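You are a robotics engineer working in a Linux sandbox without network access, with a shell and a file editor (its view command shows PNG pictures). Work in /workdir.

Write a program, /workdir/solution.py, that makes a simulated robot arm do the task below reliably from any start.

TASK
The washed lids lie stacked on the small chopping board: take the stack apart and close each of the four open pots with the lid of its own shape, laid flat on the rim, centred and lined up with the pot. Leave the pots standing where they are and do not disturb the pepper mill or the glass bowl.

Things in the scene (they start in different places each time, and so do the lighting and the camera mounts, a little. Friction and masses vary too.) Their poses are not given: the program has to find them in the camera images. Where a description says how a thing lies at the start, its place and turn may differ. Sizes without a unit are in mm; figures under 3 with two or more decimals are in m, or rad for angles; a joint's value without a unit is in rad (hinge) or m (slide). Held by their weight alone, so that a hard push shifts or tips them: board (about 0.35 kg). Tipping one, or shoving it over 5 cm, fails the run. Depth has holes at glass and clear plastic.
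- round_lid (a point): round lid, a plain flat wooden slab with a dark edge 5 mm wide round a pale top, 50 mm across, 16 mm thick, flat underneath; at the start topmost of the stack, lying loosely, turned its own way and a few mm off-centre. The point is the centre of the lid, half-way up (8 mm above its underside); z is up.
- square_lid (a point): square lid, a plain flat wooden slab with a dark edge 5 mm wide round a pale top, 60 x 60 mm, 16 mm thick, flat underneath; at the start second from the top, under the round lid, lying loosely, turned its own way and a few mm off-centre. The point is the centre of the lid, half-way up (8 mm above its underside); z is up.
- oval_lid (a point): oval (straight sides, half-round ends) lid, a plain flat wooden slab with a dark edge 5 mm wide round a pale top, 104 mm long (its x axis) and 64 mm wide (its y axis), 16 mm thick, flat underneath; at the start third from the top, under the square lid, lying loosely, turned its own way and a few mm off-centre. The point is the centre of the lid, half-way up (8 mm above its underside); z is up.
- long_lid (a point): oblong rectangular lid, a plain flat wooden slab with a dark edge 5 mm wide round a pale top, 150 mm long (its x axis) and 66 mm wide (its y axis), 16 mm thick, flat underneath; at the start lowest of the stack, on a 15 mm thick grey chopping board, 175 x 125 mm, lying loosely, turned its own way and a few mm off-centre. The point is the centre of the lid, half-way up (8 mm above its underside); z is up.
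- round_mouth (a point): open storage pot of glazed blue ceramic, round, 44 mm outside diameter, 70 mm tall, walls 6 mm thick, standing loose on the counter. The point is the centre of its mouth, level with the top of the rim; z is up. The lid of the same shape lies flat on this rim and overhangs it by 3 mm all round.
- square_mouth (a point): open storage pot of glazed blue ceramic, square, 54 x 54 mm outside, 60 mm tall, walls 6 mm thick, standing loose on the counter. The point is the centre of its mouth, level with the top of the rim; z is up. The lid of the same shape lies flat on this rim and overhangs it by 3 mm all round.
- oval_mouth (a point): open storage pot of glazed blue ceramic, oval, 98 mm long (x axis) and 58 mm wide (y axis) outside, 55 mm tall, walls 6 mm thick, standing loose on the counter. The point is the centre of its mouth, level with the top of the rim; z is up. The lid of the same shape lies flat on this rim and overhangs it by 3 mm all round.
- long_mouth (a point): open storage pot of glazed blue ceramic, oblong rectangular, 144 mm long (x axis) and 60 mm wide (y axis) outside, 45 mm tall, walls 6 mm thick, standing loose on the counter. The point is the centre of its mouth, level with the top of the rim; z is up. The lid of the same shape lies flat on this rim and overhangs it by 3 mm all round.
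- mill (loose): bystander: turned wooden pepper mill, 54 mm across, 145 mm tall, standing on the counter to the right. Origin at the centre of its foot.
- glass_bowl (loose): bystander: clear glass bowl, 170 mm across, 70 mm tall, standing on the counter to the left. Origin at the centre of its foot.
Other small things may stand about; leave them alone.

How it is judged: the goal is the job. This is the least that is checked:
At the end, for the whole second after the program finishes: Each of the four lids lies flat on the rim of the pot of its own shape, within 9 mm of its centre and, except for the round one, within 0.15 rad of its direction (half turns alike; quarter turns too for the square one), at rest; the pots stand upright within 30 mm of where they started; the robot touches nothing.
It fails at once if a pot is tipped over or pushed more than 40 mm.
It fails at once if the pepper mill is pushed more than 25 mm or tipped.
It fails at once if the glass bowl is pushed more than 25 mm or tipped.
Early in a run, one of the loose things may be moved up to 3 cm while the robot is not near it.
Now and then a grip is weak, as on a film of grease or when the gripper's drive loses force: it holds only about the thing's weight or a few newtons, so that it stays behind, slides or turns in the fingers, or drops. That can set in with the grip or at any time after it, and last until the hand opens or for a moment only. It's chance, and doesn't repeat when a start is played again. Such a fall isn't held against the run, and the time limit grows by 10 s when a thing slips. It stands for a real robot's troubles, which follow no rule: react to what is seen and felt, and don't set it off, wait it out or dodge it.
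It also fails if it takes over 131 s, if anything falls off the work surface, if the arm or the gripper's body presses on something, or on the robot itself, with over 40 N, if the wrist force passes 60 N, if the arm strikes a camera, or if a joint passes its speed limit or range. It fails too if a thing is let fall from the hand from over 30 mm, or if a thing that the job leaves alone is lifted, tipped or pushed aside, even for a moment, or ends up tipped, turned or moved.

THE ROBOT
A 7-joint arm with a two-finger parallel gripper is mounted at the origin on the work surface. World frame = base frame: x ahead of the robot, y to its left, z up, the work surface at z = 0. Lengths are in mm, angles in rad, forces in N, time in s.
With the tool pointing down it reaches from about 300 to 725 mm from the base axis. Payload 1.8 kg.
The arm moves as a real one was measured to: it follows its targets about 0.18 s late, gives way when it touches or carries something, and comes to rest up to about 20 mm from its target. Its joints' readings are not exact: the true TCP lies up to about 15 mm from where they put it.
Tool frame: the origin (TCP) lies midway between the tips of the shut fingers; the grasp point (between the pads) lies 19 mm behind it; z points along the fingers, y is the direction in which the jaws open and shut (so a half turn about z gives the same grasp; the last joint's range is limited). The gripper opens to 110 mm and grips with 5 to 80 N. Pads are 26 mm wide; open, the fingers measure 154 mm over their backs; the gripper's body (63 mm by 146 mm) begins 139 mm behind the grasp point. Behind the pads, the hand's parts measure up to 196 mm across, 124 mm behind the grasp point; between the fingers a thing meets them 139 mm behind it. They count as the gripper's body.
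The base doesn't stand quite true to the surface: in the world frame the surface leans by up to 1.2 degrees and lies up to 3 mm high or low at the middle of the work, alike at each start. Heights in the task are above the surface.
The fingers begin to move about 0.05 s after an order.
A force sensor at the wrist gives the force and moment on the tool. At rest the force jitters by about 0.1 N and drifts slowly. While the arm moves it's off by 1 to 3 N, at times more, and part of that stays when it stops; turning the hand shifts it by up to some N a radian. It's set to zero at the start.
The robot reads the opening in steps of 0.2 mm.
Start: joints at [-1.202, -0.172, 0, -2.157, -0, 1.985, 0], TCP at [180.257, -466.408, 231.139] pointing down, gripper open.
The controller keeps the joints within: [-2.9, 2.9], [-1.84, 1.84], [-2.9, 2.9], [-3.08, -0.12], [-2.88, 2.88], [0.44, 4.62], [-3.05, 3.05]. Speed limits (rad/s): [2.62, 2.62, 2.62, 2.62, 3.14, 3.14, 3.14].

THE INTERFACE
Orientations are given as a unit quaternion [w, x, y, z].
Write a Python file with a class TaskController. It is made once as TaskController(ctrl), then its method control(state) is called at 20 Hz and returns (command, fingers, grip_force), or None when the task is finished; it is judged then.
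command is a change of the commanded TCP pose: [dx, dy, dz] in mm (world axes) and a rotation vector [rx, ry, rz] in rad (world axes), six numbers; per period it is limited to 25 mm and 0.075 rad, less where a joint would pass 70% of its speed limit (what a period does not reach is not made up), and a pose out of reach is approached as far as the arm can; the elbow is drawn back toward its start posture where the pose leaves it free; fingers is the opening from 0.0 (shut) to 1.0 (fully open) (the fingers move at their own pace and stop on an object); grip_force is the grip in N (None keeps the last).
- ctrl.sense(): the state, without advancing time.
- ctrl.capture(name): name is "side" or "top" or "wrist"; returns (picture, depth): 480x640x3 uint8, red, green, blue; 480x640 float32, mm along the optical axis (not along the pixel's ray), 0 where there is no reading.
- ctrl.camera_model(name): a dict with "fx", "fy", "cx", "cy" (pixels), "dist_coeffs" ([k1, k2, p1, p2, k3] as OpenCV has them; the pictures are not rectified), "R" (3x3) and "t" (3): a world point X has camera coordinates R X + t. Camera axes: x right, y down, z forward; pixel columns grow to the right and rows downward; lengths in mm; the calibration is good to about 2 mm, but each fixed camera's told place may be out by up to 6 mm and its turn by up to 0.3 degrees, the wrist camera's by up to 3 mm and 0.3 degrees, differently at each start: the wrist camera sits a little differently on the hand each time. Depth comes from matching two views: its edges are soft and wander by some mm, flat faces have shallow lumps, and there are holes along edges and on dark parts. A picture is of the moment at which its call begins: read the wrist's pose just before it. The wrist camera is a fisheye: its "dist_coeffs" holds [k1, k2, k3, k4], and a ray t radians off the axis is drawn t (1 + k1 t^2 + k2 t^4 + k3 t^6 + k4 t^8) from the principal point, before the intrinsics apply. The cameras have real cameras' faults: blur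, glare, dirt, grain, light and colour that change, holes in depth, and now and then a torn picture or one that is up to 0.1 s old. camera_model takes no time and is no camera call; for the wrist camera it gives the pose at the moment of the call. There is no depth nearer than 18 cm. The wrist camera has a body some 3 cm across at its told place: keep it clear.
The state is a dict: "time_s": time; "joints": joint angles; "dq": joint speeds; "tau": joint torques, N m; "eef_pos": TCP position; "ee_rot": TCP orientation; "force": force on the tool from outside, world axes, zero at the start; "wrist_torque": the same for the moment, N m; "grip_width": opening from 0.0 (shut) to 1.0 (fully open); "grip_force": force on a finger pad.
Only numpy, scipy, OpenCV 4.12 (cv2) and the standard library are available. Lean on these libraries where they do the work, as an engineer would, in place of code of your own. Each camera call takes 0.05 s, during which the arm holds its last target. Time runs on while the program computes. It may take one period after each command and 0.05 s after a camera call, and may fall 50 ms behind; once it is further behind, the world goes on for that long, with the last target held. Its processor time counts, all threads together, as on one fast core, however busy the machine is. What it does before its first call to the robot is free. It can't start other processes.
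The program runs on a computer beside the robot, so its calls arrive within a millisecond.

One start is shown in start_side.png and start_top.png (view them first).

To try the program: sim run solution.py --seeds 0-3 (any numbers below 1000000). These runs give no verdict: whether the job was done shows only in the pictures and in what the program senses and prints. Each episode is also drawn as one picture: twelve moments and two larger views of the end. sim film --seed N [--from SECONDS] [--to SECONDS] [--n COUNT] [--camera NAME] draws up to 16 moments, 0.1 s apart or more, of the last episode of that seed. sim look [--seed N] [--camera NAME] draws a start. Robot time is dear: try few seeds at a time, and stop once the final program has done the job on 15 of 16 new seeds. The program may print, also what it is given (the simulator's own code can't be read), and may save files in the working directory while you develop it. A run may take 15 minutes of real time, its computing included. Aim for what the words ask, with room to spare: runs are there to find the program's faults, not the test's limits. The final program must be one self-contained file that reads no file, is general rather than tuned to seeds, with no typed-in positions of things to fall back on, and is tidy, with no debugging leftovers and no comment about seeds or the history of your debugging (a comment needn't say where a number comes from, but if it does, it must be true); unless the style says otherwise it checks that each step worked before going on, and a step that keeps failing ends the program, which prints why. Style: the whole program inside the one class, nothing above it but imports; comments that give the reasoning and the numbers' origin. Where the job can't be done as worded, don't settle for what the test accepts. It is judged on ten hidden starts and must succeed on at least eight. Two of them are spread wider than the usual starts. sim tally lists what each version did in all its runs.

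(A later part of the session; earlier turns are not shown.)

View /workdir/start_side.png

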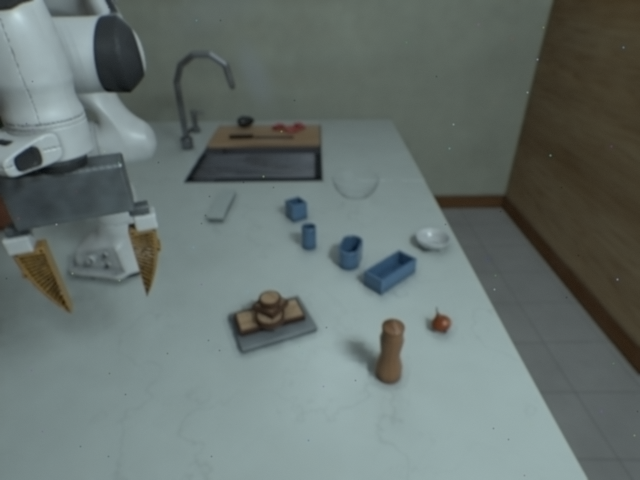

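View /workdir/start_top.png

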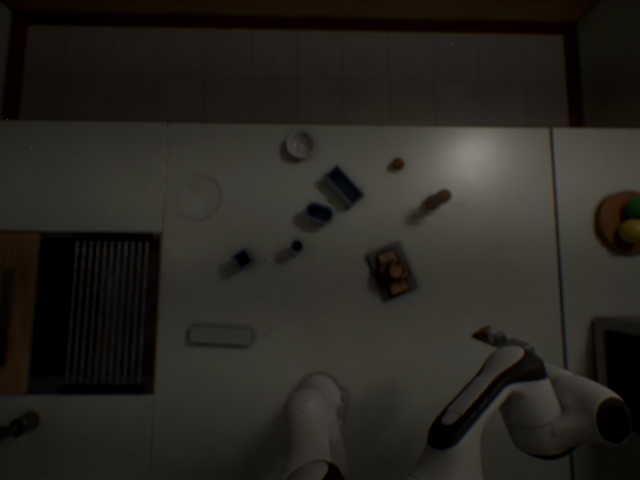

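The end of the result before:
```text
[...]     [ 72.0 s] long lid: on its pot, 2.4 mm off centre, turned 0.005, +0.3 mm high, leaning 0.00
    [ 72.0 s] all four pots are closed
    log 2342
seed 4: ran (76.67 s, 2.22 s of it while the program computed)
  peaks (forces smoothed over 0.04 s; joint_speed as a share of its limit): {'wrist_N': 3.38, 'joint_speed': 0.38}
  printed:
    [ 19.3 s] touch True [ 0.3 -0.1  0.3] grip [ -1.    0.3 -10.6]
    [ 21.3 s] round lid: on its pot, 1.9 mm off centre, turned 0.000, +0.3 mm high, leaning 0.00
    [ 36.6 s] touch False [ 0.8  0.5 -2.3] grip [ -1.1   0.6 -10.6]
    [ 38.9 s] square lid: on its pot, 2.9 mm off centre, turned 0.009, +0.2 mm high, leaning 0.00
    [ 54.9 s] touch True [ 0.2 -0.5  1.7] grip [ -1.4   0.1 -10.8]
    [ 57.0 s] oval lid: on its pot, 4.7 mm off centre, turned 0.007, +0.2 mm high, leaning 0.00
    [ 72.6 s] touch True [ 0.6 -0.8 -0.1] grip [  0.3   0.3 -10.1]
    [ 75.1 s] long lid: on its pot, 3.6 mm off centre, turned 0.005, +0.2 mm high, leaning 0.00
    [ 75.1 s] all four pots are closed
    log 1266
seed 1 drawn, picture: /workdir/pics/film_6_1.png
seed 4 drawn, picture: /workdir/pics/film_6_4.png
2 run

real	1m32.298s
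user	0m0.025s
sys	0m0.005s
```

```bash
cd /workdir; python3 an.py 1266 v | cut -c1-130; python3 an.py 1266 t 22 39 | awk 'NR%2' | cut -c1-125
```

View /workdir/a.png

```text
0 2.1 lid round ([615.8, -48.0, 77.7], 'yaw -0.000 h 79.4 tilt 0.000 seen 0.97 agr 0.90 edge 0.65')
0 2.1 pot round ([431.6, -23.2, 68.0], 'yaw -0.000 h 70.0 tilt 0.000 seen 0.57 agr 0.89 edge 0.62')
0 2.1 pot square None
0 2.1 pot oval ([523.0, -345.8, 63.2], 'yaw 0.599 h 55.0 tilt 0.000 seen 0.98 agr 0.84 edge 0.52')
0 2.1 pot long None
1 4.3 lid round ([623.5, -46.8, 84.5], 'yaw 0.000 h 79.1 tilt 0.000 seen 1.00 agr 0.98 edge 0.66')
1 4.3 pot round ([439.3, -21.4, 73.1], 'yaw 0.000 h 70.0 tilt 0.000 seen 0.90 agr 0.63 edge 0.61')
1 4.3 pot square None
1 4.3 pot oval None
1 4.3 pot long ([592.9, 167.1, 43.8], 'yaw 0.448 h 44.9 tilt 0.000 seen 0.99 agr 0.79 edge 0.59')
2 6.3 lid round ([629.3, -41.8, 90.5], 'yaw 0.004 h 79.8 tilt 0.064 seen 1.00 agr 0.87 edge 0.66')
2 6.3 pot round None
2 6.3 pot square ([463.1, 309.9, 60.5], 'yaw 1.182 h 60.0 tilt 0.000 seen 0.96 agr 0.82 edge 0.62')
2 6.3 pot oval None
2 6.3 pot long ([599.1, 172.3, 50.7], 'yaw 0.447 h 45.0 tilt 0.000 seen 1.00 agr 0.77 edge 0.63')
3 8.6 lid round ([623.5, -42.3, 81.6], 'yaw 0.000 h 79.2 tilt 0.000 seen 0.93 agr 0.98 edge 0.67')
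4 8.7 lid round ([623.4, -42.2, 81.7], 'yaw 0.000 h 79.3 tilt 0.000 seen 0.93 agr 1.00 edge 0.67')
5 9.9 lid round ([623.8, -40.2, 81.7], 'yaw 0.000 h 79.2 tilt 0.000 seen 0.89 agr 1.00 edge 0.68')
6 10.0 lid round ([623.8, -40.3, 81.8], 'yaw 0.000 h 79.2 tilt 0.000 seen 0.88 agr 0.99 edge 0.68')
7 13.1 lid round ([626.8, -40.8, 91.4], 'yaw 0.001 h 88.8 tilt 0.009 seen 0.75 agr 0.89 edge 0.69')
8 13.2 lid round ([627.1, -40.6, 95.3], 'yaw 0.001 h 92.8 tilt 0.006 seen 0.77 agr 0.86 edge 0.70')
9 13.3 lid round ([627.4, -40.8, 97.6], 'yaw 0.000 h 95.0 tilt 0.001 seen 0.75 agr 0.89 edge 0.69')
10 13.4 lid round ([627.4, -40.9, 98.9], 'yaw 0.000 h 96.2 tilt 0.005 seen 0.72 agr 0.91 edge 0.69')
11 15.7 pot round ([438.6, -12.3, 71.2], 'yaw 0.000 h 70.0 tilt 0.000 seen 0.80 agr 0.90 edge 0.61')
12 15.8 pot round ([438.3, -12.3, 71.2], 'yaw 0.000 h 69.9 tilt 0.000 seen 0.83 agr 0.90 edge 0.60')
13 16.9 lid round ([438.3, -15.1, 127.6], 'yaw 0.000 h 126.0 tilt 0.008 seen 0.69 agr 0.88 edge 0.67')
14 17.0 lid round ([438.4, -15.2, 127.5], 'yaw 0.000 h 125.9 tilt 0.008 seen 0.69 agr 0.87 edge 0.68')
15 21.2 lid round ([438.7, -13.7, 87.6], 'yaw 0.000 h 86.2 tilt 0.000 seen 0.83 agr 0.99 edge 0.66')
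16 21.3 lid round ([438.8, -13.8, 87.6], 'yaw 0.000 h 86.2 tilt 0.000 seen 0.82 agr 0.99 edge 0.66')
17 23.0 lid square ([624.0, -45.6, 65.6], 'yaw 0.145 h 63.2 tilt 0.000 seen 0.97 agr 0.98 edge 0.72')
18 23.1 lid square ([624.1, -45.6, 65.6], 'yaw 0.145 h 63.2 tilt 0.000 seen 0.96 agr 0.98 edge 0.72')
19 24.5 lid square ([624.0, -43.7, 65.7], 'yaw 0.145 h 63.2 tilt 0.000 seen 0.94 agr 0.98 edge 0.71')
20 24.7 lid square ([623.9, -43.5, 65.7], 'yaw 0.157 h 63.2 tilt 0.000 seen 0.94 agr 0.99 edge 0.72')
21 27.6 lid square ([626.5, -43.7, 74.1], 'yaw 0.157 h 71.6 tilt 0.003 seen 0.77 agr 0.94 edge 0.73')
22 27.7 lid square ([626.8, -44.0, 78.3], 'yaw 0.157 h 75.7 tilt 0.004 seen 0.76 agr 0.93 edge 0.73')
23 27.8 lid square ([626.8, -44.1, 80.7], 'yaw 0.149 h 78.1 tilt 0.007 seen 0.78 agr 0.92 edge 0.72')
24 27.9 lid square ([626.9, -44.2, 82.3], 'yaw 0.158 h 79.7 tilt 0.006 seen 0.75 agr 0.94 edge 0.73')
25 32.1 pot square ([460.1, 319.7, 60.7], 'yaw 1.191 h 60.0 tilt 0.000 seen 0.85 agr 0.86 edge 0.69')
26 32.2 pot square ([460.2, 319.6, 60.7], 'yaw 1.194 h 60.0 tilt 0.000 seen 0.84 agr 0.85 edge 0.68')
27 33.4 lid square ([460.1, 319.6, 115.1], 'yaw 1.178 h 115.3 tilt 0.005 seen 0.71 agr 0.93 edge 0.76')
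28 33.5 lid square ([459.9, 319.5, 115.1], 'yaw 1.178 h 115.4 tilt 0.006 seen 0.72 agr 0.93 edge 0.77')
29 38.8 lid square ([462.4, 318.6, 75.9], 'yaw 1.203 h 76.2 tilt 0.000 seen 0.87 agr 0.98 edge 0.75')
30 38.9 lid square ([462.4, 318.4, 75.8], 'yaw 1.203 h 76.2 tilt 0.000 seen 0.87 agr 0.98 edge 0.75')
31 41.3 lid oval ([626.2, -47.9, 49.8], 'yaw 1.063 h 47.2 tilt 0.000 seen 0.96 agr 0.94 edge 0.72')
32 41.6 lid oval ([626.2, -47.8, 49.8], 'yaw 1.063 h 47.2 tilt 0.000 seen 0.96 agr 0.93 edge 0.72')
33 44.6 lid oval ([627.0, -46.0, 49.6], 'yaw 1.064 h 47.3 tilt 0.000 seen 0.92 agr 0.96 edge 0.74')
34 44.9 lid oval ([627.1, -46.1, 49.6], 'yaw 1.063 h 47.2 tilt 0.000 seen 0.91 agr 0.97 edge 0.74')
35 47.9 lid oval ([629.5, -45.7, 58.2], 'yaw 1.063 h 55.7 tilt 0.003 seen 0.71 agr 0.93 edge 0.74')
36 48.0 lid oval ([629.8, -45.9, 62.4], 'yaw 1.063 h 59.9 tilt 0.004 seen 0.68 agr 0.93 edge 0.75')
37 48.0 lid oval ([630.2, -46.0, 64.9], 'yaw 1.063 h 62.4 tilt 0.006 seen 0.69 agr 0.93 edge 0.75')
38 48.1 lid oval ([630.7, -45.8, 66.6], 'yaw 1.063 h 64.1 tilt 0.006 seen 0.67 agr 0.94 edge 0.75')
39 51.5 pot oval ([525.3, -340.0, 58.4], 'yaw 0.599 h 55.0 tilt 0.000 seen 0.76 agr 0.95 edge 0.64')
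40 51.5 pot oval ([525.3, -340.0, 58.4], 'yaw 0.599 h 55.0 tilt 0.000 seen 0.77 agr 0.94 edge 0.64')
41 52.8 lid oval ([526.9, -337.3, 120.8], 'yaw 0.607 h 115.7 tilt 0.006 seen 0.63 agr 0.94 edge 0.74')
42 52.9 lid oval ([526.6, -337.6, 120.8], 'yaw 0.606 h 115.7 tilt 0.005 seen 0.64 agr 0.93 edge 0.74')
43 57.0 lid oval ([523.9, -343.8, 76.3], 'yaw 0.592 h 71.2 tilt 0.000 seen 0.82 agr 0.96 edge 0.72')
44 57.0 lid oval ([523.8, -343.8, 76.2], 'yaw 0.592 h 71.2 tilt 0.000 seen 0.81 agr 0.96 edge 0.72')
45 59.8 lid long ([624.5, -45.6, 33.4], 'yaw 2.612 h 31.2 tilt 0.000 seen 0.94 agr 0.93 edge 0.71')
46 60.1 lid long ([624.5, -45.5, 33.4], 'yaw 2.612 h 31.2 tilt 0.000 seen 0.94 agr 0.96 edge 0.71')
47 62.8 lid long ([624.0, -43.0, 33.6], 'yaw 2.617 h 31.1 tilt 0.000 seen 0.94 agr 0.98 edge 0.73')
48 63.0 lid long ([624.1, -43.0, 33.7], 'yaw 2.617 h 31.2 tilt 0.000 seen 0.95 agr 0.97 edge 0.73')
49 66.0 lid long ([623.8, -42.8, 39.9], 'yaw 2.622 h 37.5 tilt 0.001 seen 0.69 agr 0.95 edge 0.72')
50 66.1 lid long ([623.9, -42.8, 43.8], 'yaw 2.622 h 41.4 tilt 0.002 seen 0.68 agr 0.93 edge 0.72')
51 66.2 lid long ([624.5, -42.8, 46.6], 'yaw 2.622 h 44.1 tilt 0.003 seen 0.67 agr 0.93 edge 0.72')
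52 66.3 lid long ([624.6, -42.6, 48.6], 'yaw 2.622 h 46.1 tilt 0.005 seen 0.66 agr 0.93 edge 0.72')
53 68.7 pot long ([594.6, 177.5, 45.9], 'yaw 0.466 h 45.0 tilt 0.000 seen 0.53 agr 0.94 edge 0.61')
54 68.8 pot long ([594.6, 177.5, 45.9], 'yaw 0.466 h 45.0 tilt 0.000 seen 0.52 agr 0.92 edge 0.61')
55 70.1 lid long ([595.7, 178.8, 112.2], 'yaw 0.476 h 111.4 tilt 0.004 seen 0.63 agr 0.94 edge 0.68')
56 70.2 lid long ([595.8, 178.6, 112.2], 'yaw 0.477 h 111.4 tilt 0.001 seen 0.63 agr 0.93 edge 0.67')
57 74.9 lid long ([596.4, 174.9, 62.0], 'yaw 0.462 h 61.2 tilt 0.000 seen 0.83 agr 0.96 edge 0.69')
58 75.1 lid long ([596.5, 175.0, 62.0], 'yaw 0.462 h 61.2 tilt 0.000 seen 0.83 agr 0.96 edge 0.69')
22.01 [569.3 -36.  129.4] [-65.7  13.3   7.3] [  1. -10.   2.] [0.1 0.8 1.2] 110.0 0.0 close_pot/locate/travel/move
22.11 [591.5 -40.4 129. ] [-63.6  14.9   6.7] [ 6. -9.  0.] [-0.   0.6  0.2] 110.0 0.0 close_pot/locate/travel/move
22.21 [608.8 -43.9 128.8] [-56.   13.9   5.2] [ 7. -6. -1.] [ 1.6  0.4 -1.3] 110.0 0.0 close_pot/locate/travel/move
22.31 [619.8 -46.  128.6] [-43.9  10.8   2.8] [ 6. -3. -1.] [ 2.3 -0.3 -1. ] 110.0 0.0 close_pot/locate/travel/move
22.41 [623.5 -46.8 128.5] [-28.6   7.    0. ] [ 5.  0. -1.] [ 2.1 -0.  -0. ] 110.0 0.0 close_pot/locate/travel/move
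22.51 [623.5 -46.8 128.5] [-14.7   4.   -2.5] [ 4.  3. -1.] [ 1.9 -0.1 -0.3] 110.0 0.0 close_pot/locate/settle
22.61 [623.5 -46.8 128.5] [-5.7  3.  -4. ] [ 3.  3. -2.] [ 1.5  0.3 -0.7] 110.0 0.0 close_pot/locate/settle
22.71 [623.5 -46.8 128.5] [ 0.8  2.5 -3.7] [ 2.  1. -1.] [ 1.2 -0.4  0.3] 110.0 0.0 close_pot/locate/settle
22.81 [623.5 -46.8 128.5] [ 3.5  2.3 -2.4] [ 2. -2. -1.] [-0.1  0.1  0.7] 110.0 0.0 close_pot/locate/settle
22.91 [623.5 -46.8 128.5] [ 3.7  2.3 -1.8] [ 2. -2. -1.] [ 0.5 -0.1  0.2] 110.0 0.0 close_pot/locate/settle
23.14 [623.5 -46.8 128. ] [ 3.7  2.2 -1.2] [ 2. -2.  8.] [ 0.4 -0.1  0.1] 110.0 0.0 close_pot/pick/travel/move
23.39 [623.6 -46.5 123.7] [3.7 1.7 3. ] [ 8.  1. 76.] [ 0.5 -0.2  0. ] 101.0 0.0 close_pot/pick/travel/move
23.49 [623.7 -46.  116.9] [2.5 1.1 8.8] [ 17.   7. 158.] [ 0.6 -0.1  0.3] 84.4 0.0 close_pot/pick/travel/move
23.59 [623.9 -45.5 110.1] [ 0.8  0.1 12.7] [ 23.  13. 208.] [ 0.2 -0.3 -0.1] 82.4 0.0 close_pot/pick/travel/move
23.69 [623.9 -45.2 105.8] [-0.2 -0.8 12.9] [ 22.  15. 199.] [ 0.6 -0.6  0.2] 82.1 0.0 close_pot/pick/travel/move
23.79 [623.9 -45.2 104.3] [-0.4 -0.5 10. ] [ 15.  13. 131.] [ 0.6 -0.7  0.3] 82.1 0.0 close_pot/pick/travel/move
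23.89 [623.9 -45.2  97.3] [-0.6  0.9 13.3] [ 9. 11. 75.] [ 0.4 -0.2  0.5] 81.9 0.0 close_pot/pick/travel/move
23.99 [623.9 -45.2  87.5] [ 0.1  2.7 18.2] [ 8.  5. 32.] [ 0.5 -0.   0.6] 81.9 0.0 close_pot/pick/travel/move
24.09 [623.9 -45.2  80.5] [ 0.3  3.2 16.7] [8. 2. 6.] [1.  0.3 0.8] 81.9 0.0 close_pot/pick/travel/move
24.19 [623.9 -45.2  79.6] [-0.3  2.6  9.5] [ 8.  4. -1.] [ 1.   0.2 -0.7] 81.9 0.0 close_pot/pick/settle
24.29 [623.9 -45.2  79.6] [-0.8  1.9  4.9] [ 7.  6. -2.] [ 0.4 -0.5 -0.6] 81.9 0.0 close_pot/pick/settle
24.39 [623.9 -45.2  79.6] [-1.1  1.8  4. ] [ 7.  7. -1.] [ 0.1  0.1 -0.1] 81.9 0.0 close_pot/pick/settle
24.49 [623.9 -45.2  79.6] [-0.2  1.5  3.5] [ 6.  3. -1.] [ 0.4  0.1 -0. ] 81.9 0.0 close_pot/pick/observe/wait
24.85 [623.8 -43.6  79.7] [ 0.1 -0.5  2. ] [ 3.  1. -9.] [0.4 0.2 0.1] 81.9 0.0 close_pot/pick/move
24.95 [623.7 -43.   79.7] [ 0.1 -0.9  1.7] [  2.   1. -11.] [ 0.3 -0.4  0.2] 81.9 0.0 close_pot/pick/settle
25.05 [623.7 -43.   79.7] [-0.1 -0.4  0.9] [ 2.  1. -8.] [ 0.4 -0.1 -0.6] 81.9 0.0 close_pot/pick/settle
25.15 [623.7 -43.1  78.2] [-0.3 -0.5  2.3] [ 2.  1. -7.] [0.1 0.  0.2] 81.9 0.0 close_pot/pick/feel_down
25.25 [623.8 -43.2  75.2] [-0.4 -0.5  5.2] [ 1.  1. -7.] [ 0.2 -0.   0.4] 81.9 0.0 close_pot/pick/feel_down
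25.35 [623.8 -43.3  72.2] [ 0.1 -0.4  6.1] [ 1. -1. -7.] [ 0.6 -0.1 -0. ] 81.9 0.0 close_pot/pick/feel_down
25.45 [623.8 -43.4  69.2] [ 0.  -0.3  6.1] [ 1. -1. -6.] [ 0.1  0.3 -0.3] 81.9 0.0 close_pot/pick/feel_down
25.55 [623.9 -43.4  66.2] [-0.1 -0.   5.9] [ 1. -1. -6.] [ 0.3 -0.7 -0.2] 81.9 0.0 close_pot/pick/feel_down
25.65 [623.9 -43.5  63.2] [-0.1  0.3  6. ] [ 1. -0. -5.] [ 0.4 -0.4 -0.3] 81.9 0.0 close_pot/pick/feel_down
25.75 [623.9 -43.6  60.2] [-0.1  0.5  6.1] [ 1. -0. -5.] [-0.1 -0.2 -0.1] 81.9 0.0 close_pot/pick/feel_down
25.85 [624.  -43.7  57.2] [-0.1  0.6  6.3] [ 0. -0. -4.] [ 0.4 -0.5 -0.1] 81.9 0.0 close_pot/pick/feel_down
25.95 [624.  -43.8  54.2] [-0.   0.6  6.5] [-0. -0. -4.] [ 0.4 -0.5  0.3] 81.9 0.0 close_pot/pick/feel_down
26.05 [624.  -43.8  54.2] [-0.   0.6  3.6] [-0. -0. -4.] [ 0.4 -0.   0.2] 81.9 0.0 close_pot/pick/feel_down
26.15 [624.  -43.8  54.2] [-0.3  0.5  1.8] [-1.  1. -3.] [ 0.9  0.  -0.1] 81.9 0.0 close_pot/pick/feel_down
26.25 [624.  -43.8  54.2] [-0.4  0.4  1.8] [-2.  1. -2.] [ 0.3  0.  -0.1] 81.9 0.0 close_pot/pick/feel_down
26.35 [624.  -43.8  54.2] [-0.4  0.4  1.8] [-2.  1. -2.] [ 0.3  0.  -0.1] 81.9 0.0 close_pot/pick/settle
26.45 [624.  -43.8  54.2] [-0.4  0.4  1.8] [-2.  1. -2.] [ 0.2 -0.2 -0. ] 81.9 0.0 close_pot/pick/settle
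26.55 [624.  -43.8  54.2] [-0.4  0.4  1.8] [-1.  1. -2.] [ 0.2 -0.1  0.1] 81.9 0.0 close_pot/pick/settle
26.65 [624.  -43.8  54.2] [-0.4  0.3  1.8] [-1.  1. -2.] [ 0.4 -0.1  0.1] 81.9 0.0 close_pot/pick/settle
26.75 [624.  -43.8  54.2] [-0.4  0.2  1.6] [-1.  1. -3.] [ 0.2 -0.1  0. ] 81.9 0.0 close_pot/pick/settle
26.85 [624.  -43.8  54.2] [-0.5  0.1  1.4] [-1.  2. -3.] [0.2 0.1 0.1] 81.9 0.0 close_pot/pick/settle
26.95 [624.  -43.8  54.2] [-0.7  0.1  1.1] [-1.  2. -3.] [0.2 0.  0.2] 81.9 0.0 close_pot/pick/set_fingers
27.05 [624.  -43.8  54.2] [-0.8  0.1  0.9] [-1.  3. -2.] [ 0.  -0.1  1.2] 57.5 29.2 close_pot/pick/set_fingers
27.15 [624.  -43.8  54.2] [-0.8  0.1  0.9] [-1.  3. -2.] [0.2 0.  0.7] 57.5 25.0 close_pot/pick/set_fingers
27.25 [624.  -43.8  57.9] [-0.8  0.1 -2.8] [-1.  3. -2.] [0.3 0.1 1. ] 57.5 25.0 close_pot/pick/move
27.35 [624.  -43.8  66.7] [ -0.7   0.1 -11.5] [-1.  2. -2.] [ 0.4  0.  -0.6] 57.5 25.0 close_pot/pick/move
27.45 [624.  -43.8  75.6] [  0.5  -0.3 -18.5] [-2.  0. -0.] [ 0.3 -0.4 -1.1] 57.5 25.0 close_pot/pick/move
27.55 [624.  -43.8  79.2] [  1.5  -0.4 -18.1] [-3. -1.  1.] [ 0.4  0.1 -0.3] 57.5 25.0 close_pot/pick/move
27.70 [624.  -43.8  79.2] [  1.9  -0.3 -11.6] [-3. -3.  0.] [ 0.2  0.2 -0. ] 57.5 25.0 close_pot/place/read_grip/observe/wait
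27.90 [624.  -43.8  79.2] [ 1.9 -0.6 -7.6] [-2. -5. -0.] [ 0.2 -0.1 -0.3] 57.5 17.3 close_pot/place/read_grip/observe/wait
28.05 [624.  -43.8  82.7] [ 0.5 -0.5 -8.6] [-2. -2. -1.] [ 0.2 -0.  -0.9] 57.5 17.3 close_pot/place/travel/move
28.15 [624.  -43.8  92.1] [ -0.2  -0.3 -16.2] [-1. -0. -1.] [ 0.2  0.3 -1.7] 57.5 17.3 close_pot/place/travel/move
28.25 [624.  -43.8 104.4] [ -0.2  -0.  -23.3] [-1.  2.  0.] [ 0.1 -0.  -1. ] 57.5 17.3 close_pot/place/travel/move
28.35 [624.  -43.8 115.7] [  0.5   0.1 -26.4] [-1.  2.  2.] [ 0.3 -1.  -0.6] 57.5 17.3 close_pot/place/travel/move
28.45 [624.  -43.8 122.4] [  1.2   0.  -23.7] [-1.  0.  2.] [ 0.9  0.7 -0.5] 57.5 17.3 close_pot/place/travel/move
28.55 [623.8 -43.5 123.3] [  1.4  -0.5 -15.6] [-1. -1.  2.] [ 0.3  0.2 -0. ] 57.5 17.3 close_pot/place/travel/move
28.65 [622.3 -40.8 123.3] [ 2.7 -3.2 -8.9] [-1. -3.  5.] [-0.1 -0.6  0.2] 57.5 17.3 close_pot/place/travel/move
28.75 [619.3 -35.6 123.3] [ 6.5 -7.5 -4.5] [-0. -8. 14.] [ 0.9 -0.7 -0. ] 57.5 17.3 close_pot/place/travel/move
28.85 [614.8 -27.8 123.3] [ 10.6 -12.6  -1.5] [ -0. -12.  27.] [ 0.6 -0.4 -0.5] 57.5 17.3 close_pot/place/travel/move
28.95 [608.9 -17.5 123.3] [ 14.1 -18.8  -0.7] [ -1. -10.  36.] [ 0.4 -0.1  0.1] 57.5 17.3 close_pot/place/travel/move
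29.05 [601.6  -5.  123.3] [ 16.8 -25.1  -1.3] [-1. -6. 43.] [ 0.4 -0.7 -0. ] 57.5 17.3 close_pot/place/travel/move
29.15 [593.2   9.6 123.3] [ 19.2 -30.5  -2.2] [-1.  0. 49.] [ 0.4  0.3 -0.8] 57.5 17.3 close_pot/place/travel/move
29.25 [583.7  26.1 123.3] [ 21.2 -34.7  -2.6] [-2.  6. 56.] [-0.6 -1.4 -1.1] 57.5 17.3 close_pot/place/travel/move
29.35 [573.2  44.3 123.3] [ 23.2 -37.9  -2.1] [-2. 11. 61.] [-0.1 -1.3 -0.6] 57.5 17.3 close_pot/place/travel/move
29.45 [561.8  64.  123.3] [ 25.5 -40.6  -1.2] [-3. 11. 67.] [1.1 0.  0.2] 57.5 17.3 close_pot/place/travel/move
29.55 [549.9  84.7 123.3] [ 27.3 -43.1  -0.5] [-3. 10. 71.] [ 0.8 -0.9 -0.5] 57.5 17.3 close_pot/place/travel/move
29.65 [537.4 106.3 123.3] [ 28.4 -45.3   0. ] [-3. 10. 74.] [ 1.2  0.5 -1.1] 57.5 17.3 close_pot/place/travel/move
29.75 [524.6 128.5 123.3] [ 28.7 -47.2   0.2] [-4. 10. 76.] [ 0.6 -1.2 -0.3] 57.5 17.3 close_pot/place/travel/move
29.85 [511.7 150.9 123.3] [ 28.6 -48.4   0.3] [-4. 10. 77.] [ 1.1 -0.9  0.2] 57.5 17.3 close_pot/place/travel/move
29.95 [498.8 173.2 123.3] [ 28.3 -49.    0.3] [-4.  9. 78.] [ 0.4 -0.4 -0.2] 57.5 17.3 close_pot/place/travel/move
30.05 [486.2 195.1 123.3] [ 27.7 -49.    0.3] [-5.  8. 77.] [ 0.7 -0.4  0.1] 57.5 17.3 close_pot/place/travel/move
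30.15 [474.  216.3 123.3] [ 26.8 -48.4   0.3] [-6.  6. 76.] [-0.7 -0.1 -0.2] 57.5 17.3 close_pot/place/travel/move
30.25 [462.3 236.6 123.3] [ 25.4 -47.5   0.3] [-7.  4. 73.] [ 0.   0.7 -0.8] 57.5 17.3 close_pot/place/travel/move
30.35 [451.4 255.5 123.3] [ 23.8 -46.    0.4] [-8.  2. 70.] [-0.   1.5 -1.3] 57.5 17.3 close_pot/place/travel/move
30.45 [441.3 272.9 123.3] [ 21.8 -43.9   0.4] [-10.   1.  65.] [ 1.  -0.3 -1. ] 57.5 17.3 close_pot/place/travel/move
30.55 [432.3 288.5 123.3] [ 19.6 -40.9   0.4] [-10.   0.  59.] [-0.8 -0.2 -0.9] 57.5 17.3 close_pot/place/travel/move
30.65 [424.5 302.1 123.3] [ 17.2 -37.    0.4] [-8. -0. 53.] [ 0.2  0.4 -0.4] 57.5 17.3 close_pot/place/travel/move
30.75 [417.9 313.5 123.3] [ 14.5 -33.3   0.4] [-8. -1. 45.] [-0.4 -0.4  0.7] 57.5 17.3 close_pot/place/travel/move
30.85 [412.7 322.5 123.3] [ 12.3 -28.7   0.5] [-6. -2. 37.] [-0.5  0.5 -0.2] 57.5 17.3 close_pot/place/travel/move
30.95 [408.9 329.1 123.3] [ 10.1 -23.4   0.4] [-5. -3. 29.] [ 0.9  0.6 -0.7] 57.5 17.3 close_pot/place/travel/move
31.05 [406.7 333.  123.3] [  7.3 -17.7   0. ] [-3. -2. 20.] [ 0.2  0.5 -0.4] 57.5 17.3 close_pot/place/travel/move
31.15 [405.9 334.3 123.3] [  4.3 -11.6  -0.3] [-2. -2. 11.] [ 0.4  0.9 -0.2] 57.5 17.3 close_pot/place/travel/move
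31.25 [405.9 334.3 119.9] [ 1.8 -6.4  2.9] [-1. -2.  4.] [ 0.3 -0.  -0.1] 57.5 17.3 close_pot/place/travel/move
31.35 [405.9 334.3 112.1] [-0.1 -4.   9.9] [-1. -1. -0.] [ 0.1 -0.1  0.1] 57.5 17.3 close_pot/place/travel/move
31.45 [405.9 334.3 105.8] [-0.7 -2.5 12.6] [ 1. -1. -5.] [-0.3  0.3 -0.4] 57.5 17.3 close_pot/place/travel/move
31.55 [405.9 334.3 104.9] [-1.2 -2.   8.4] [ 2.  1. -6.] [ 0.1 -0.3 -0.7] 57.5 17.3 close_pot/place/settle
31.65 [405.9 334.3 104.9] [-1.4 -2.4  5.1] [ 0.  5. -7.] [-0.1  0.4 -0.5] 57.5 17.3 close_pot/place/settle
31.75 [405.9 334.3 104.9] [-1.6 -3.   3.9] [-1.  7. -8.] [ 0.2 -0.1 -0.5] 57.5 17.3 close_pot/place/settle
31.85 [405.9 334.3 104.9] [-1.1 -2.4  2.9] [ 0.  6. -7.] [ 0.4 -0.3 -0.2] 57.5 17.3 close_pot/place/settle
31.95 [405.9 334.3 104.9] [-0.5 -1.2  1.9] [ 2.  4. -6.] [ 0.5 -0.2 -0.5] 57.5 17.3 close_pot/place/settle
32.05 [405.9 334.3 104.9] [-0.8 -0.9  1.2] [ 2.  5. -6.] [ 0.2 -0.3 -0.4] 57.5 17.3 close_pot/place/settle
32.20 [406.8 334.1 104.9] [-1.9 -0.4  1.2] [ 1.  5. -5.] [ 0.1 -0.1 -0.3] 57.5 17.3 close_pot/place/move
32.35 [413.7 332.3 104.9] [-8.8  1.4  1.1] [-0.  5. -6.] [-0.   0.1 -0.3] 57.5 17.3 close_pot/place/move
32.45 [425.5 329.2 104.9] [-18.    2.9   0.9] [-3.  5. -6.] [-0.9  0.5 -1.2] 57.5 17.3 close_pot/place/move
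32.55 [439.3 325.6 104.9] [-24.3   3.3   0.6] [-6.  5. -6.] [-0.9 -0.5 -0.5] 57.5 17.3 close_pot/place/move
32.65 [451.1 322.5 104.9] [-27.    3.5   0.2] [-6.  4. -7.] [-0.3 -0.4 -0.4] 57.5 17.3 close_pot/place/move
32.75 [458.  320.7 104.9] [-24.2   3.1  -0.2] [-6.  3. -6.] [0.7 0.1 0.2] 57.5 17.3 close_pot/place/move
32.85 [458.9 320.5 104.9] [-16.2   1.6  -0.8] [-4.  2. -4.] [-0.1 -0.3 -0.5] 57.5 17.3 close_pot/place/settle
32.95 [458.9 320.5 104.9] [-9.4  0.7 -1.3] [-2.  1. -3.] [ 0.  -0.9 -0.9] 57.5 17.3 close_pot/place/settle
33.05 [458.9 320.5 104.9] [-4.8  0.6 -1.4] [-1. -1. -6.] [ 0.2 -0.6 -0.6] 57.5 17.3 close_pot/place/settle
33.15 [458.9 320.5 104.9] [-1.   0.6 -0.9] [ 0. -3. -5.] [ 0.6 -0.  -0.6] 57.5 17.3 close_pot/place/settle
33.25 [458.9 320.5 104.9] [ 0.4  0.  -0.5] [ 1. -4. -3.] [ 0.8 -0.4 -0.1] 57.5 17.3 close_pot/place/settle
33.35 [458.9 320.5 104.9] [ 0.6 -0.2 -0.5] [ 1. -4. -4.] [ 0.4 -0.2 -0.5] 57.5 17.3 close_pot/place/read_grip/observe/wait
33.55 [458.9 320.5 101.8] [ 0.5 -0.1  2.7] [ 1. -4. -5.] [ 0.2  0.1 -0.6] 57.5 17.3 close_pot/place/move
33.65 [459.  320.6  93.8] [ 0.4  0.  10.2] [ 2. -4. -8.] [ 0.  -0.   0.2] 57.5 17.3 close_pot/place/move
33.75 [459.  320.7  84.7] [ 1.   0.5 15.7] [ 4. -5. -5.] [0.3 0.5 0.5] 57.5 17.3 close_pot/place/move
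33.85 [459.1 320.8  78.8] [ 1.1  0.6 15.3] [ 4. -3. -2.] [ 0.9  0.6 -0.8] 57.5 17.3 close_pot/place/move
33.95 [459.1 320.8  78. ] [0.7 0.5 9.6] [ 3. -0. -1.] [ 0.2 -0.5 -0.8] 57.5 17.3 close_pot/place/settle
34.05 [459.1 320.8  78. ] [0.2 0.3 5.1] [ 1.  3. -1.] [ 0.7  0.4 -1.3] 57.5 17.3 close_pot/place/settle
34.15 [459.1 320.8  78. ] [-0.6 -0.1  3.2] [-1.  5. -1.] [ 0.1 -0.3 -1. ] 57.5 17.3 close_pot/place/settle
34.25 [459.1 320.8  78. ] [-0.4  0.2  2.4] [-1.  4. -0.] [ 0.  -0.  -0.4] 57.5 17.3 close_pot/place/settle
34.35 [459.1 320.8  78. ] [0.  0.6 1.9] [1. 2. 0.] [ 0.1 -0.3 -0.6] 57.5 17.3 close_pot/place/settle
34.45 [459.1 320.8  78. ] [-0.   0.5  1.7] [0. 2. 0.] [ 0.1 -0.4 -0.9] 57.5 17.3 close_pot/place/settle
34.55 [459.1 320.8  78. ] [0.1 0.4 1.7] [0. 2. 0.] [ 0.1 -0.2 -0.4] 57.5 17.3 close_pot/place/settle
34.65 [459.1 320.8  78. ] [0.1 0.2 1.6] [-0.  2.  0.] [ 0.2 -0.1 -0.5] 57.5 17.3 close_pot/place/settle
34.75 [459.1 320.8  78. ] [0.1 0.1 1.5] [-1.  2. -0.] [ 0.2 -0.2 -0.6] 57.5 17.3 close_pot/place/settle
34.85 [459.1 320.8  78. ] [-0.1 -0.1  1.3] [-1.  2. -0.] [ 0.3 -0.2 -0.8] 57.5 17.3 close_pot/place/settle
34.95 [459.1 320.8  77.4] [-0.3 -0.3  1.8] [-2.  2.  0.] [ 0.3 -0.1 -0.5] 57.5 17.3 close_pot/place/feel_down
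35.05 [459.1 320.8  76.1] [-0.3 -0.3  2.8] [-2.  1.  0.] [ 0.2 -0.2 -0. ] 57.5 17.3 close_pot/place/feel_down
35.15 [459.1 320.8  74.8] [0.7 0.5 2. ] [ 2. -3.  0.] [-0.1  0.  -0.2] 57.5 17.3 close_pot/place/feel_down
35.25 [459.2 320.7  73.5] [0.7 0.4 0.2] [ 3. -4.  0.] [ 0.4 -0.4 -0.6] 57.5 17.3 close_pot/place/feel_down
35.35 [459.2 320.7  72.2] [ 0.5  0.2 -0.7] [ 2. -3.  0.] [ 0.1 -0.3 -1.2] 57.5 17.3 close_pot/place/feel_down
35.45 [459.2 320.7  70.9] [ 0.3  0.  -0.6] [ 1. -2.  0.] [-0.  -0.2 -0.5] 57.5 17.3 close_pot/place/feel_down
35.55 [459.2 320.7  69.6] [ 0.2 -0.   0.1] [ 0. -1.  0.] [ 0.1 -0.1 -0.4] 57.5 17.3 close_pot/place/feel_down
35.65 [459.3 320.7  68.4] [0.3 0.  1. ] [ 0. -2.  0.] [ 0.2 -0.2 -0.4] 57.5 17.3 close_pot/place/feel_down
35.75 [459.3 320.7  67.1] [0.5 0.1 1.7] [ 0. -2.  0.] [ 0.1 -0.  -0.4] 57.5 17.3 close_pot/place/feel_down
35.85 [459.3 320.7  65.8] [0.6 0.2 2. ] [-0. -2.  0.] [ 0.3 -0.4 -0.5] 57.5 17.3 close_pot/place/feel_down
35.95 [459.3 320.6  64.5] [0.6 0.2 2.1] [-0. -1.  0.] [ 0.3 -0.6 -0.5] 57.5 17.3 close_pot/place/feel_down
36.05 [459.4 320.6  63.2] [0.6 0.1 2.1] [-1. -1.  0.] [ 0.2 -0.1 -0.5] 57.5 17.3 close_pot/place/feel_down
36.15 [459.4 320.6  61.9] [0.7 0.2 2.8] [-1. -2.  0.] [-0.  -0.1  0.9] 57.5 17.3 close_pot/place/feel_down
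36.25 [459.4 320.6  60.6] [0.8 0.3 4.1] [-0. -2.  0.] [ 0.1 -0.4  1.4] 57.5 17.3 close_pot/place/feel_down
36.35 [459.4 320.6  60. ] [0.8 0.2 4.4] [-0. -3.  0.] [ 0.1 -0.2  1.8] 57.5 17.3 close_pot/place/feel_down
36.45 [459.4 320.6  60. ] [0.9 0.2 3.8] [ 0. -3.  0.] [0.4 0.3 1. ] 57.7 17.3 close_pot/place/feel_down
36.55 [459.4 320.6  60. ] [0.9 0.2 3.7] [ 0. -3.  0.] [0.3 0.  0.8] 57.7 17.3 close_pot/place/feel_down
36.65 [459.4 320.6  60. ] [0.9 0.2 3.7] [ 0. -3.  0.] [ 0.4 -0.   1.4] 57.7 17.3 close_pot/place/release/set_fingers
36.75 [459.4 320.6  60. ] [0.8 0.2 3.6] [-0. -3.  0.] [ 0.3 -0.2  0.2] 65.0 0.0 close_pot/place/release/set_fingers
36.85 [459.4 320.6  60. ] [ 0.4 -0.2  2.5] [-1. -2.  0.] [ 0.4 -0.2 -0.3] 70.2 0.0 close_pot/place/release/set_fingers
36.95 [459.4 320.6  60. ] [ 0.  -0.7  1.2] [-3.  0.  0.] [ 0.2 -0.1  0.1] 70.9 0.0 close_pot/place/release/set_fingers
37.05 [459.4 320.6  61. ] [-0.2 -1.  -0.5] [-4.  1.  0.] [ 0.3 -0.2 -0.3] 70.9 0.0 close_pot/place/release/move
37.15 [459.3 320.7  67.7] [-0.1 -1.1 -7.3] [-4.  1.  0.] [ 0.4 -0.1 -0.1] 70.9 0.0 close_pot/place/release/move
37.25 [459.1 320.8  77.3] [  0.2  -1.  -16. ] [-3.  1.  0.] [-0.2 -0.3 -0.7] 70.9 0.0 close_pot/place/release/move
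37.35 [458.9 320.9  84. ] [  0.4  -0.5 -18.7] [-2.  2.  2.] [-0.  -0.2 -0.5] 70.9 0.0 close_pot/place/release/move
37.45 [458.9 320.9  85.8] [  0.8   0.1 -14.9] [-1.  0.  3.] [0.1 0.4 0.3] 70.9 0.0 close_pot/locate/travel/move
37.55 [458.9 320.9  91.5] [  1.1   0.3 -16. ] [ 0. -2.  3.] [ 0.3 -0.2 -0.1] 70.9 0.0 close_pot/locate/travel/move
37.65 [458.9 320.9  98.6] [  0.5  -0.3 -17.8] [-2. -0.  3.] [ 0.7 -0.1 -0.7] 70.9 0.0 close_pot/locate/travel/move
37.75 [458.9 320.9 101.8] [  0.2  -0.4 -12.7] [-2.  1.  1.] [ 1.1 -0.   0.9] 70.9 0.0 close_pot/locate/travel/move
37.85 [459.  320.9 105. ] [ 0.7 -0.  -9.1] [-2. -5.  1.] [ 0.2 -0.3  1.4] 70.9 0.0 close_pot/locate/travel/move
37.95 [459.2 320.9 113.3] [  0.3  -0.  -14.1] [ -4. -12.   1.] [ 0.1  0.  -0.4] 96.3 0.0 close_pot/locate/travel/move
38.05 [459.5 321.  122.6] [ -1.1  -0.7 -18.6] [ -9. -11.   1.] [ 0.2 -0.1 -0.5] 108.3 0.0 close_pot/locate/travel/move
38.15 [459.6 321.  128.8] [ -1.1  -0.9 -17.3] [ -9. -10.   0.] [-0.1 -0.2  0.1] 109.8 0.0 close_pot/locate/travel/move
38.25 [459.7 321.  129.6] [ -0.1  -0.7 -11. ] [-5. -8.  0.] [ 0.3 -0.   0.5] 110.0 0.0 close_pot/locate/settle
38.35 [459.7 321.  129.6] [ 0.5 -0.4 -6.5] [-2. -8.  0.] [ 0.6 -0.2  0.3] 110.0 0.0 close_pot/locate/settle
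38.45 [459.7 321.  129.6] [ 1.1 -0.  -4.9] [-1. -9. -0.] [ 0.2 -0.2  0. ] 110.0 0.0 close_pot/locate/settle
38.55 [459.7 321.  129.6] [ 0.4 -0.6 -3.7] [-4. -5. -0.] [ 0.2  0.  -0. ] 110.0 0.0 close_pot/locate/settle
38.65 [459.7 321.  129.6] [ 0.2 -0.6 -2.6] [-5. -3. -1.] [ 0.2 -0.6 -0.1] 110.0 0.0 close_pot/locate/settle
38.75 [459.7 321.  129.6] [ 0.3 -0.2 -2.3] [-4. -3. -1.] [ 0.   0.  -0.6] 110.0 0.0 close_pot/locate/observe/wait
38.95 [461.1 317.8 129.5] [-1.2  3.1 -2.2] [-3. -3. -2.] [ 0.  -0.1 -0.1] 110.0 0.0 close_pot/locate/travel/move
```

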